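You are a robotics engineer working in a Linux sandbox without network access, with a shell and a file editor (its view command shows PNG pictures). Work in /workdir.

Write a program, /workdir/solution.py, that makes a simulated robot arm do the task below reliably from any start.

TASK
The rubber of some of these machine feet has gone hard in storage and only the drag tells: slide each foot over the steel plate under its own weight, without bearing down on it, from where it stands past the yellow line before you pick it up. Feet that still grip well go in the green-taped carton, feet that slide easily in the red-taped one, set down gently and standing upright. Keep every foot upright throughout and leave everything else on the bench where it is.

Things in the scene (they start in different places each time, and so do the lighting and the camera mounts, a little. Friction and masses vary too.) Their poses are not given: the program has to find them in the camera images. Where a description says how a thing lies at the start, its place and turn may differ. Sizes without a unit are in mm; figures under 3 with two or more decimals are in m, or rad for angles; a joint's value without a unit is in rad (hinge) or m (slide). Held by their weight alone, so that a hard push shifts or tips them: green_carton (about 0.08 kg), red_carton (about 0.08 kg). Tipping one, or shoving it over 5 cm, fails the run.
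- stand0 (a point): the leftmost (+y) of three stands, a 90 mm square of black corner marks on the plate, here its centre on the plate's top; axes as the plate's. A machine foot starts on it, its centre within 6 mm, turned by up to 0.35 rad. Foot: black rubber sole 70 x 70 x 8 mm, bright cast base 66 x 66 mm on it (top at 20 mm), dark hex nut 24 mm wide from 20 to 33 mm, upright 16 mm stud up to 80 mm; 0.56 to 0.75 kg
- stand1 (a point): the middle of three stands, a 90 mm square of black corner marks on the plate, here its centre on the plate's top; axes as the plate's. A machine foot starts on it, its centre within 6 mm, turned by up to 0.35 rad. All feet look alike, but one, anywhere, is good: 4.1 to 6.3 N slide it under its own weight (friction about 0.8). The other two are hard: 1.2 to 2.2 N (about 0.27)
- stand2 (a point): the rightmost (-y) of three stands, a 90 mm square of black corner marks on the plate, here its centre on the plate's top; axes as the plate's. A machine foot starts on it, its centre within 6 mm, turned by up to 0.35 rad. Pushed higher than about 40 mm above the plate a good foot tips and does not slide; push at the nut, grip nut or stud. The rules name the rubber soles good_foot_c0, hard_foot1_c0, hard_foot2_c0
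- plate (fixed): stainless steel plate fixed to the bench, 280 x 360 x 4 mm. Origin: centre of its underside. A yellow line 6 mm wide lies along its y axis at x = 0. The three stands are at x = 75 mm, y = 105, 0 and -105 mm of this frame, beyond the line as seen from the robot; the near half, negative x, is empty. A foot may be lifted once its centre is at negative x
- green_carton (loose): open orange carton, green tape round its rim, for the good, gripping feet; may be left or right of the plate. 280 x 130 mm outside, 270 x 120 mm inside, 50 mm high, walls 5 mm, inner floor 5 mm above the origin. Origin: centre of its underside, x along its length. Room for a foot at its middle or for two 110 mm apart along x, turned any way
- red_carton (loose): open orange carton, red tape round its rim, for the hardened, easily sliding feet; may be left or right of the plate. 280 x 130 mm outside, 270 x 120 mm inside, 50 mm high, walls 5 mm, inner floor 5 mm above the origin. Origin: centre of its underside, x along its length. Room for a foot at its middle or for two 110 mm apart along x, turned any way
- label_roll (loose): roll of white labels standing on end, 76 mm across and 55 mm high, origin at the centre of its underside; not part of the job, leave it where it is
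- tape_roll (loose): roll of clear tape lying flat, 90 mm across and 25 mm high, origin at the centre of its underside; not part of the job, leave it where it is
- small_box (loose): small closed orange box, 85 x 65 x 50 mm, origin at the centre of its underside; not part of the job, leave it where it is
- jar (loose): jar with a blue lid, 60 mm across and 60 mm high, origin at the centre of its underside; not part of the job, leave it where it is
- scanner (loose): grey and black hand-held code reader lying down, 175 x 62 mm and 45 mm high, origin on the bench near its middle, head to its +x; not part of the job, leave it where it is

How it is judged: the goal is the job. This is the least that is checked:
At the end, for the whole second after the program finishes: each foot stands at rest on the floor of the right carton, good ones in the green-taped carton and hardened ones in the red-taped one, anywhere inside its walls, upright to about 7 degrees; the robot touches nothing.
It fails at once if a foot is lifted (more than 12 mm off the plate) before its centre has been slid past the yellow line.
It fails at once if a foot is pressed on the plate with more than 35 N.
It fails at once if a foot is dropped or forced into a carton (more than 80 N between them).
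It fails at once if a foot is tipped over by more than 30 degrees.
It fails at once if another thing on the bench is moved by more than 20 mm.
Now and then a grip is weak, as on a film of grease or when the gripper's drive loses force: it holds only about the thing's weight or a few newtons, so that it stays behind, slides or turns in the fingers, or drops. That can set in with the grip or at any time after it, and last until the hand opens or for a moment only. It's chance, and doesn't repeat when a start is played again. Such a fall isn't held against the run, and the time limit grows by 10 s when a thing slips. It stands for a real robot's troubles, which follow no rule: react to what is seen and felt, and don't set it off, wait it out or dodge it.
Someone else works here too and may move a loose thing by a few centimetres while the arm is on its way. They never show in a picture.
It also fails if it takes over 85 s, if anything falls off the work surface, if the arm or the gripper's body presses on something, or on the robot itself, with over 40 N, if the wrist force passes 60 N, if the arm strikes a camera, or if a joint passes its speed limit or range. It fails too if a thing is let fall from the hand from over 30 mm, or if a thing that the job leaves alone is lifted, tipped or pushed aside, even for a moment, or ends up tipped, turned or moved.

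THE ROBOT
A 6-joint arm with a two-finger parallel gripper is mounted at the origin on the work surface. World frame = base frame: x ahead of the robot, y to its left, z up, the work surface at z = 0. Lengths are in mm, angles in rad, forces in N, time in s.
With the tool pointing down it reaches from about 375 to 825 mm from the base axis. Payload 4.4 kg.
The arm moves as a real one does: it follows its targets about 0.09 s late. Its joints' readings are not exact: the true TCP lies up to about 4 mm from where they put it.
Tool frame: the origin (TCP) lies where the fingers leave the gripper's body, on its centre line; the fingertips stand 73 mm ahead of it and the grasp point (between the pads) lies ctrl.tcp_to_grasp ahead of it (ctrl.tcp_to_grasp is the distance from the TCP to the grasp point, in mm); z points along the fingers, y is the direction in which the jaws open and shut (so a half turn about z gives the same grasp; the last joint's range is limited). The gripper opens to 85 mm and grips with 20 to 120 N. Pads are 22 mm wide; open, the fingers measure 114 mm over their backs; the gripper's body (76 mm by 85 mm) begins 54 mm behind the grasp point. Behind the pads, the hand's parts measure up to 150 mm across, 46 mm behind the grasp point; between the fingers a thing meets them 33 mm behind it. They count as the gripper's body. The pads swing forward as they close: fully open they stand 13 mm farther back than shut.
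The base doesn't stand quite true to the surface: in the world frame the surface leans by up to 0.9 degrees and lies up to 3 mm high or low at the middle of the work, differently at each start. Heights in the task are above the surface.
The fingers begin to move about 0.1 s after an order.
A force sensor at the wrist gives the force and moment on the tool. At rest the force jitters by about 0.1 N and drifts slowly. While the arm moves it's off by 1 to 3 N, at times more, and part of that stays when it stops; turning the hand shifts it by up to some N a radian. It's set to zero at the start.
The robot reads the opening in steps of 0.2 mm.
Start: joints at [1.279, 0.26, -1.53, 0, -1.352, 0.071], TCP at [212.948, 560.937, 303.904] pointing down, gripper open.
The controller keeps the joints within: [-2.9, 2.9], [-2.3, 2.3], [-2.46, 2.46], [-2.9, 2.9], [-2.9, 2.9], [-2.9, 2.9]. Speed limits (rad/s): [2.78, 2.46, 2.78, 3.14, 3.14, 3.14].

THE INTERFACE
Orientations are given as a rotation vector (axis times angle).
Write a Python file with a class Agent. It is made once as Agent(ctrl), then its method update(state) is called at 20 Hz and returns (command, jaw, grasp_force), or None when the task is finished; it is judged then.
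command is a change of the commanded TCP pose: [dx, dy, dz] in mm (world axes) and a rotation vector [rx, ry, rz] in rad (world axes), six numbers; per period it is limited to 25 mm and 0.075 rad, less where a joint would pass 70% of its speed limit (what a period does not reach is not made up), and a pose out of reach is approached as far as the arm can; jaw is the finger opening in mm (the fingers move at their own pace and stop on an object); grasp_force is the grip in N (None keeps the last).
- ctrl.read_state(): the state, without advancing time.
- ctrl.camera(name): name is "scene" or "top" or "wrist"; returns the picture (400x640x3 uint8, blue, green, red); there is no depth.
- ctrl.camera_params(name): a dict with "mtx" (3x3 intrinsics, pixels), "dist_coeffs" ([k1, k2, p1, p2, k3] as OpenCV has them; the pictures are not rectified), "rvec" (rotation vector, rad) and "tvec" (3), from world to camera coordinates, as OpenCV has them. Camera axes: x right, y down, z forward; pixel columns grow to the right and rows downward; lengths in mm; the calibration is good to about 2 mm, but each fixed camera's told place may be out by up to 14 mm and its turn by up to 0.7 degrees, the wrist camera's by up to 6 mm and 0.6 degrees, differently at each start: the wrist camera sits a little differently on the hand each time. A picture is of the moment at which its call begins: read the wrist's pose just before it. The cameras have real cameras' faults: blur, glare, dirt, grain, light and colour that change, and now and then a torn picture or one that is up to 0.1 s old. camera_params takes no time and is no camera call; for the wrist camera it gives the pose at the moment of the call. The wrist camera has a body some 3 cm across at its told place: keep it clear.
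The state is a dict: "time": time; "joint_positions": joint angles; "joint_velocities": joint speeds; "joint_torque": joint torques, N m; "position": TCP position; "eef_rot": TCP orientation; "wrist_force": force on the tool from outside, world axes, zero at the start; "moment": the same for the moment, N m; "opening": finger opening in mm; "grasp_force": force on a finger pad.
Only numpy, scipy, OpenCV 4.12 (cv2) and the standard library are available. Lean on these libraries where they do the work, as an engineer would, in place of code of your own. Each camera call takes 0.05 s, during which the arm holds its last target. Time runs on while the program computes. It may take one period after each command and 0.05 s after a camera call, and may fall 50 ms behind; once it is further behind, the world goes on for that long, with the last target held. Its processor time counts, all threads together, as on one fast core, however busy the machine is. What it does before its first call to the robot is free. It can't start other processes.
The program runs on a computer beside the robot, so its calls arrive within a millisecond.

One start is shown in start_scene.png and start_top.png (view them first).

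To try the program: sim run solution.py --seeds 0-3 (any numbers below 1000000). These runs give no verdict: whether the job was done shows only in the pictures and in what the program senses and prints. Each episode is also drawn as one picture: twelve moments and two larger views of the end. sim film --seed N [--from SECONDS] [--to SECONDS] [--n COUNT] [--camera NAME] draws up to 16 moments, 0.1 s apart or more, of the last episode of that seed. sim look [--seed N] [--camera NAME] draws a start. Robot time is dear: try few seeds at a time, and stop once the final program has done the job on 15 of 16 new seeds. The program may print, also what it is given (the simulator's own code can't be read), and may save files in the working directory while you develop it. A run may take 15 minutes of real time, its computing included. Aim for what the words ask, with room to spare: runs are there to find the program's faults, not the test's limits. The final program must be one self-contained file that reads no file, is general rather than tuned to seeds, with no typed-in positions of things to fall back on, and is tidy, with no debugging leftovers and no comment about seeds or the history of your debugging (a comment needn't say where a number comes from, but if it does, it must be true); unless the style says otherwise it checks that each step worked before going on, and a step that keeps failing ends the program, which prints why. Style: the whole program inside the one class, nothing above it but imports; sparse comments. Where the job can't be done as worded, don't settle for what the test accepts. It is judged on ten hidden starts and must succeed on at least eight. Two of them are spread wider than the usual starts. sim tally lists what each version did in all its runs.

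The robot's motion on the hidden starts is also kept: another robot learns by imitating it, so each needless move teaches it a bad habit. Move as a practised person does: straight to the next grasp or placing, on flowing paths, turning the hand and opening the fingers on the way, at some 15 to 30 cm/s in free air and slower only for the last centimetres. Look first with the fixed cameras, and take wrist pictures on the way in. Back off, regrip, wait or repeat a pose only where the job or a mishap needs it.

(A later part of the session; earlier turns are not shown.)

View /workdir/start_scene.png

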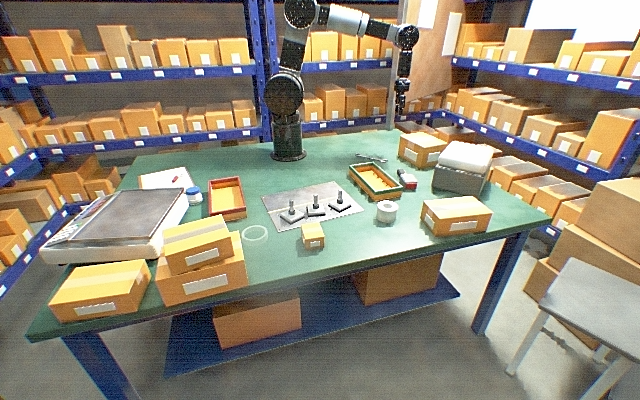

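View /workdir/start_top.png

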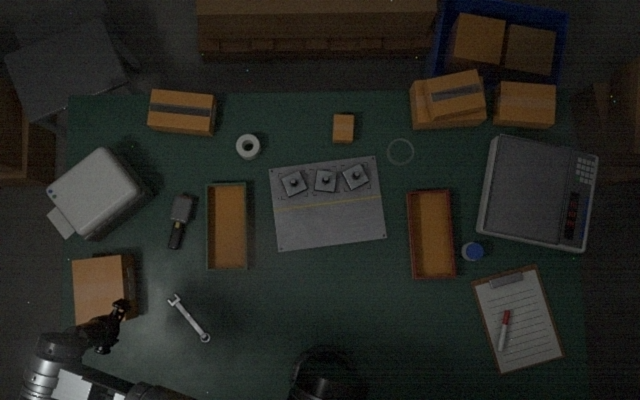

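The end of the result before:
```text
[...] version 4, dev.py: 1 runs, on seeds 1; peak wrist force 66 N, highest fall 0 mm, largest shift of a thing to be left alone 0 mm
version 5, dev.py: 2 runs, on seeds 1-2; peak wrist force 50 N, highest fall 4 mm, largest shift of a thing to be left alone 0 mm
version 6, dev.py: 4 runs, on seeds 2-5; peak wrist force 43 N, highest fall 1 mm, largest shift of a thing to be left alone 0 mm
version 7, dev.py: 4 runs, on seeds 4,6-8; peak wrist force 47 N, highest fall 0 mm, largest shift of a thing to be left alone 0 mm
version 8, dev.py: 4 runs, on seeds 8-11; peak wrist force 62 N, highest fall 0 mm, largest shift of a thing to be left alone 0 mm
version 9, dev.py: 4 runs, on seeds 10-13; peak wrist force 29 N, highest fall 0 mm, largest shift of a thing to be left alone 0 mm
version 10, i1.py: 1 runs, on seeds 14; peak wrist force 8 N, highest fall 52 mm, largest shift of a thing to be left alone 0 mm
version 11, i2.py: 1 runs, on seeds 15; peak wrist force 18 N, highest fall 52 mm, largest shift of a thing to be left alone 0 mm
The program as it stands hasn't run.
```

```bash
cd /workdir && sed -n 256,490p solution.py | cat -n | sed 's/^ *//' 
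```

```text
1	        self.go(*((point, self.SINK) for point in way[-2::-1]))
2	        yield from self.finish_route()
3	        yield from self.set_down(self.holding(start, held, origin[3]))
4	        yield from self.retreat()
5	        raise RuntimeError(f"the wrist camera does not find the {colour} carton")
6	
7	    def lost(self, lifted):
8	        """Whether the fingers are empty, or the foot has stayed behind."""
9	        samples, least = (3, 3.8) if lifted < 25 else (9, 1.5)
10	        return self.state["opening"] < 10 or lifted > 5 and self.unloaded[2] - self.force(samples)[2] < least
11	
12	    def follow_carton(self, colour, fits, held, yaw, view):
13	        self.see_carton(view, colour, fits)
14	        return self.holding(self.free_slot(colour), held, yaw) if len(fits) > 1 else None
15	
16	    def set_down(self, goal, follow=None):
17	        """Lowers the foot until its weight leaves the wrist and lets go; returns whether that was near `goal`."""
18	        for _ in range(200):
19	            height, lead = self.hand()[2] - goal[2], self.trail[-1]
20	            if self.distance(goal, lead) > 10:
21	                self.go((np.r_[goal[:2], lead[2], goal[3]], self.FAST))
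22	            else:
23	                self.descend(goal, (31, self.SINK), (14, self.CREEP), (-35, self.TOUCH))
24	            view = yield from self.step(look=0.2 if follow and height > 50 else None)
25	            if view is not None and (better := follow(view)) is not None:
26	                goal = better
27	            if self.state["opening"] < 10:
28	                print("The foot slipped out of the fingers.")
29	                height = np.inf
30	                break
31	            carried = min(self.force(16)[2], self.unloaded[2] - 4.5)
32	            relief = self.force(1)[2] - carried
33	            if relief > (4 if height < 20 else 7):
34	                self.halt(0.5)
35	                if relief < 10:
36	                    yield from self.step()
37	                if self.force(1)[2] - carried > 3:
38	                    break
39	        else:
40	            raise RuntimeError("the foot does not touch down")
41	        self.halt(1.5)
42	        self.jaw = self.STRADDLE
43	        for _ in range(20):
44	            yield from self.step()
45	            if self.state["opening"] > 20:
46	                self.leaning = False
47	                return height < 18
48	        raise RuntimeError("the fingers do not open")
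49	
50	    def leave(self):
51	        self.go((self.trail[-1] + (0, 0, self.HOVER - self.STUD_LEVEL - 5, 0), self.SINK * 1.25))
52	        while self.route:
53	            yield from self.step()
54	
55	    def find_again(self, foot):
56	        """Opens the hand, rises over the spot where the foot was lost and looks for it."""
57	        self.jaw, self.leaning = self.STRADDLE, False
58	        look = self.above(foot, self.HOVER + 25, self.trail[-1][3])
59	        if self.hand()[2] < look[2] - 40:
60	            self.halt()
61	            look[:2] = self.hand()[:2]
62	        self.go((look, self.FAST))
63	        while self.route:
64	            yield from self.step()
65	        self.jaw = self.OPEN
66	        yield from self.finish_route()
67	        self.unloaded = self.force(4)
68	        for _ in range(self.TRIES):
69	            while (view := (yield from self.step(look=0.1))) is None:
70	                pass
71	            for colour, carton in self.cartons.items():
72	                if self.distance(carton) < 130:
73	                    self.see_carton(view, colour, [])
74	            foot[2] = self.ground(foot)
75	            guesses = [self.match(view, "bright", self.foot_edges, foot + (0, 0, 0, turn, 0, 0), (70, 70, 0, 0.8))
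76	                       for turn in (0, np.pi / 2)]
77	            seen, score = max(guesses, key=lambda guess: guess[1])
78	            if score > 0.24:
79	                seen[2] = self.ground(seen)
80	                return seen
81	        raise RuntimeError("a lost foot is not standing where it fell")
82	
83	    # Places
84	
85	    def pose_on(self, holder, point):
86	        return np.r_[self.world(holder, point), holder[3], 0, 0]
87	
88	    @staticmethod
89	    def above(pose, height, yaw):
90	        return np.r_[pose[:2], pose[2] + height, yaw]
91	
92	    def holding(self, place, held, yaw):
93	        """The waypoint at which the leaning hand has the held foot at `place`."""
94	        sole = Rotation.from_euler("ZY", (yaw, self.LEAN)).apply(held[:3])
95	        return np.r_[place[:3] - sole, yaw]
96	
97	    def on_plate(self, foot):
98	        return bool((abs(self.local(self.plate, foot)[:2]) < (140, 180)).all())
99	
100	    def inside(self, carton, foot):
101	        return bool((abs(self.local(carton, foot)[:2]) < (110, 35)).all())
102	
103	    def bench(self, place):
104	        """Height of the bench. The plate's measured slope is about half camera error, so half of it counts."""
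105	        return self.plate[2] - 4 + 0.5 * self.local(self.plate, place)[:2] @ self.plate[4:]
106	
107	    def ground(self, foot):
108	        """Height of whatever the foot stands on."""
109	        if self.on_plate(foot):
110	            return self.world(self.plate, (*self.local(self.plate, foot)[:2], 0))[2]
111	        return self.bench(foot) + 5 * any(self.inside(carton, foot) for carton in self.cartons.values())
112	
113	    def free_slot(self, colour):
114	        carton, taken = self.cartons[colour], self.filled[colour]
115	        if taken:
116	            along = -np.copysign(np.clip(120 - abs(taken[0]), 62, 88), taken[0])
117	        elif colour == "green":
118	            along = 0
119	        else:
120	            # The end farther from the plate first, so that the second foot need not pass over the first.
121	            along = -np.copysign(62, self.local(carton, self.world(self.plate, (self.SLIDE_END, 0, 0)))[0])
122	        slot = self.pose_on(carton, (along, 0, 0))
123	        slot[2] = self.floors.get(colour, self.bench(slot) + 5)
124	        return slot
125	
126	    def way_over(self, origin, above):
127	        """Up, round the feet still on their stands, and over to the carton."""
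128	        start, end = (self.local(self.plate, point) for point in (origin, above))
129	        level = max(above[2], origin[2] + self.CARRY - 3)
130	        way = [np.r_[origin[:2], level - 12, origin[3]]]
131	        passed = [s[1] for s in self.waiting if (s[1] - start[1]) * (end[1] - s[1]) > 0]
132	        y = max(passed, key=lambda s: abs(s - start[1])) + np.copysign(60, end[1] - start[1]) if passed else None
133	        share = (y - start[1]) / (end[1] - start[1]) if passed else min(0.5, 45 / max(self.distance(origin, above), 1))
134	        via = start + share * (end - start)
135	        if passed:
136	            via[0] = min(via[0], -15)
137	        way.append(np.r_[self.world(self.plate, via)[:2], level, origin[3] + share * (above[3] - origin[3])])
138	        return way + [above]
139	
140	    def reachable_yaw(self, place, yaw, period):
141	        """Of the equivalent yaws, the nearest one that keeps the last joint well within its range."""
142	        options = yaw + period * np.arange(-4, 5)
143	        options = options[abs(np.arctan2(place[1], place[0]) - options - np.pi / 2) < 2.8]
144	        return options[abs(options - self.trail[-1][3]).argmin()]
145	
146	    # Motion
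147	
148	    def hand(self):
149	        turn = (Rotation.from_rotvec(self.state["eef_rot"]) * self.DOWN.inv()).as_rotvec()
150	        return np.r_[self.state["position"], turn[2]]
151	
152	    def force(self, count):
153	        return np.median(list(self.forces)[-count:], 0)
154	
155	    def distance(self, point, other=None):
156	        return np.linalg.norm((self.hand() if other is None else other)[:2] - point[:2])
157	
158	    def gap(self, point, other=None):
159	        return np.linalg.norm((self.hand() if other is None else other)[:3] - point[:3])
160	
161	    def at_rest(self):
162	        return np.ptp(self.trail, axis=0).max() < 0.3 and abs(self.state["joint_velocities"]).max() < 0.02
163	
164	    def go(self, *legs):
165	        """Sets the route as (waypoint, speed) legs."""
166	        self.route = list(legs)
167	
168	    def descend(self, goal, *stages):
169	        """A route through (height over the goal, speed) stages, leaving out those already passed."""
170	        legs = [(goal + (0, 0, height, 0), speed) for height, speed in stages]
171	        self.go(*(leg for leg in legs[:-1] if leg[0][2] < self.trail[-1][2]), legs[-1])
172	
173	    def halt(self, rise=0.0):
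174	        self.route = []
175	        self.aim = self.hand() + (0, 0, rise, 0)
176	        self.trail.extend([self.aim] * len(self.trail))
177	
178	    def finish_route(self):
179	        for _ in range(200):
180	            if not self.route and self.at_rest():
181	                return
182	            yield from self.step()
183	        raise RuntimeError("the arm does not come to rest")
184	
185	    def retreat(self):
186	        self.halt()
187	        self.go((self.hand() + (0, 0, 80, 0), self.SINK))
188	        yield from self.finish_route()
189	
190	    def advance(self):
191	        point, left = self.trail[-1], self.DT
192	        while self.route:
193	            goal, speed = self.route[0]
194	            needed = max(self.gap(goal, point) / speed, abs(goal[3] - point[3]) / 0.9)
195	            if needed > left:
196	                point = point + (goal - point) * left / needed
197	                break
198	            point, left = goal, left - needed
199	            self.route.pop(0)
200	        self.trail.append(point)
201	
202	    def step(self, look=None):
203	        """One period along the smoothed route; returns a wrist view if one is due every `look` seconds."""
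204	        now = self.ctrl.read_state()["time"]
205	        for _ in range(int(np.clip(round((now - self.clock) / self.DT), 1, 2))):
206	            self.advance()
207	            before, self.aim = self.aim, self.smoothing @ np.array(self.trail)
208	        self.clock = now
209	        due = look is not None and now - self.pictured >= look - self.DT - 0.001
210	        # The arm holds its target during a picture, so lead by half a period to keep the pace even.
211	        target = self.aim + 0.5 * due * (self.aim - before)
212	        shift = target[:3] - self.sent[0]
213	        self.lean += np.clip(self.leaning * self.LEAN - self.lean, -0.004, 0.004)
214	        spin = (Rotation.from_euler("ZY", (target[3], self.lean)) * self.DOWN * self.sent[1].inv()).as_rotvec()
215	        shift *= min(1, 24.9 / max(np.linalg.norm(shift), 1e-9))
216	        spin *= min(1, 0.074 / max(np.linalg.norm(spin), 1e-9))
217	        self.sent = self.sent[0] + shift, Rotation.from_rotvec(spin) * self.sent[1]
218	        yield np.r_[shift, spin]
219	        return self.view("wrist") if due else None
220	
221	    # Finding things
222	
223	    def view(self, name):
224	        self.state = self.ctrl.read_state()
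225	        self.pictured = self.state["time"]
226	        params = self.ctrl.camera_params(name)
227	        rot = cv2.Rodrigues(np.asarray(params["rvec"], float))[0]
228	        tool = Rotation.from_rotvec(self.state["eef_rot"]).as_matrix()
229	        eye = -rot.T @ params["tvec"] + (tool @ self.mount if name == "wrist" else 0)
230	        return {"image": self.ctrl.camera(name), "rot": rot, "eye": eye, "tool": tool, "hand": self.hand(),
231	                "speed": self.speed, "mtx": params["mtx"], "k1": float(params["dist_coeffs"][0])}
232	
233	    def survey(self):
234	        """Rough poses of the plate and the cartons from a plan view of the bench."""
235	        cell = 6
```

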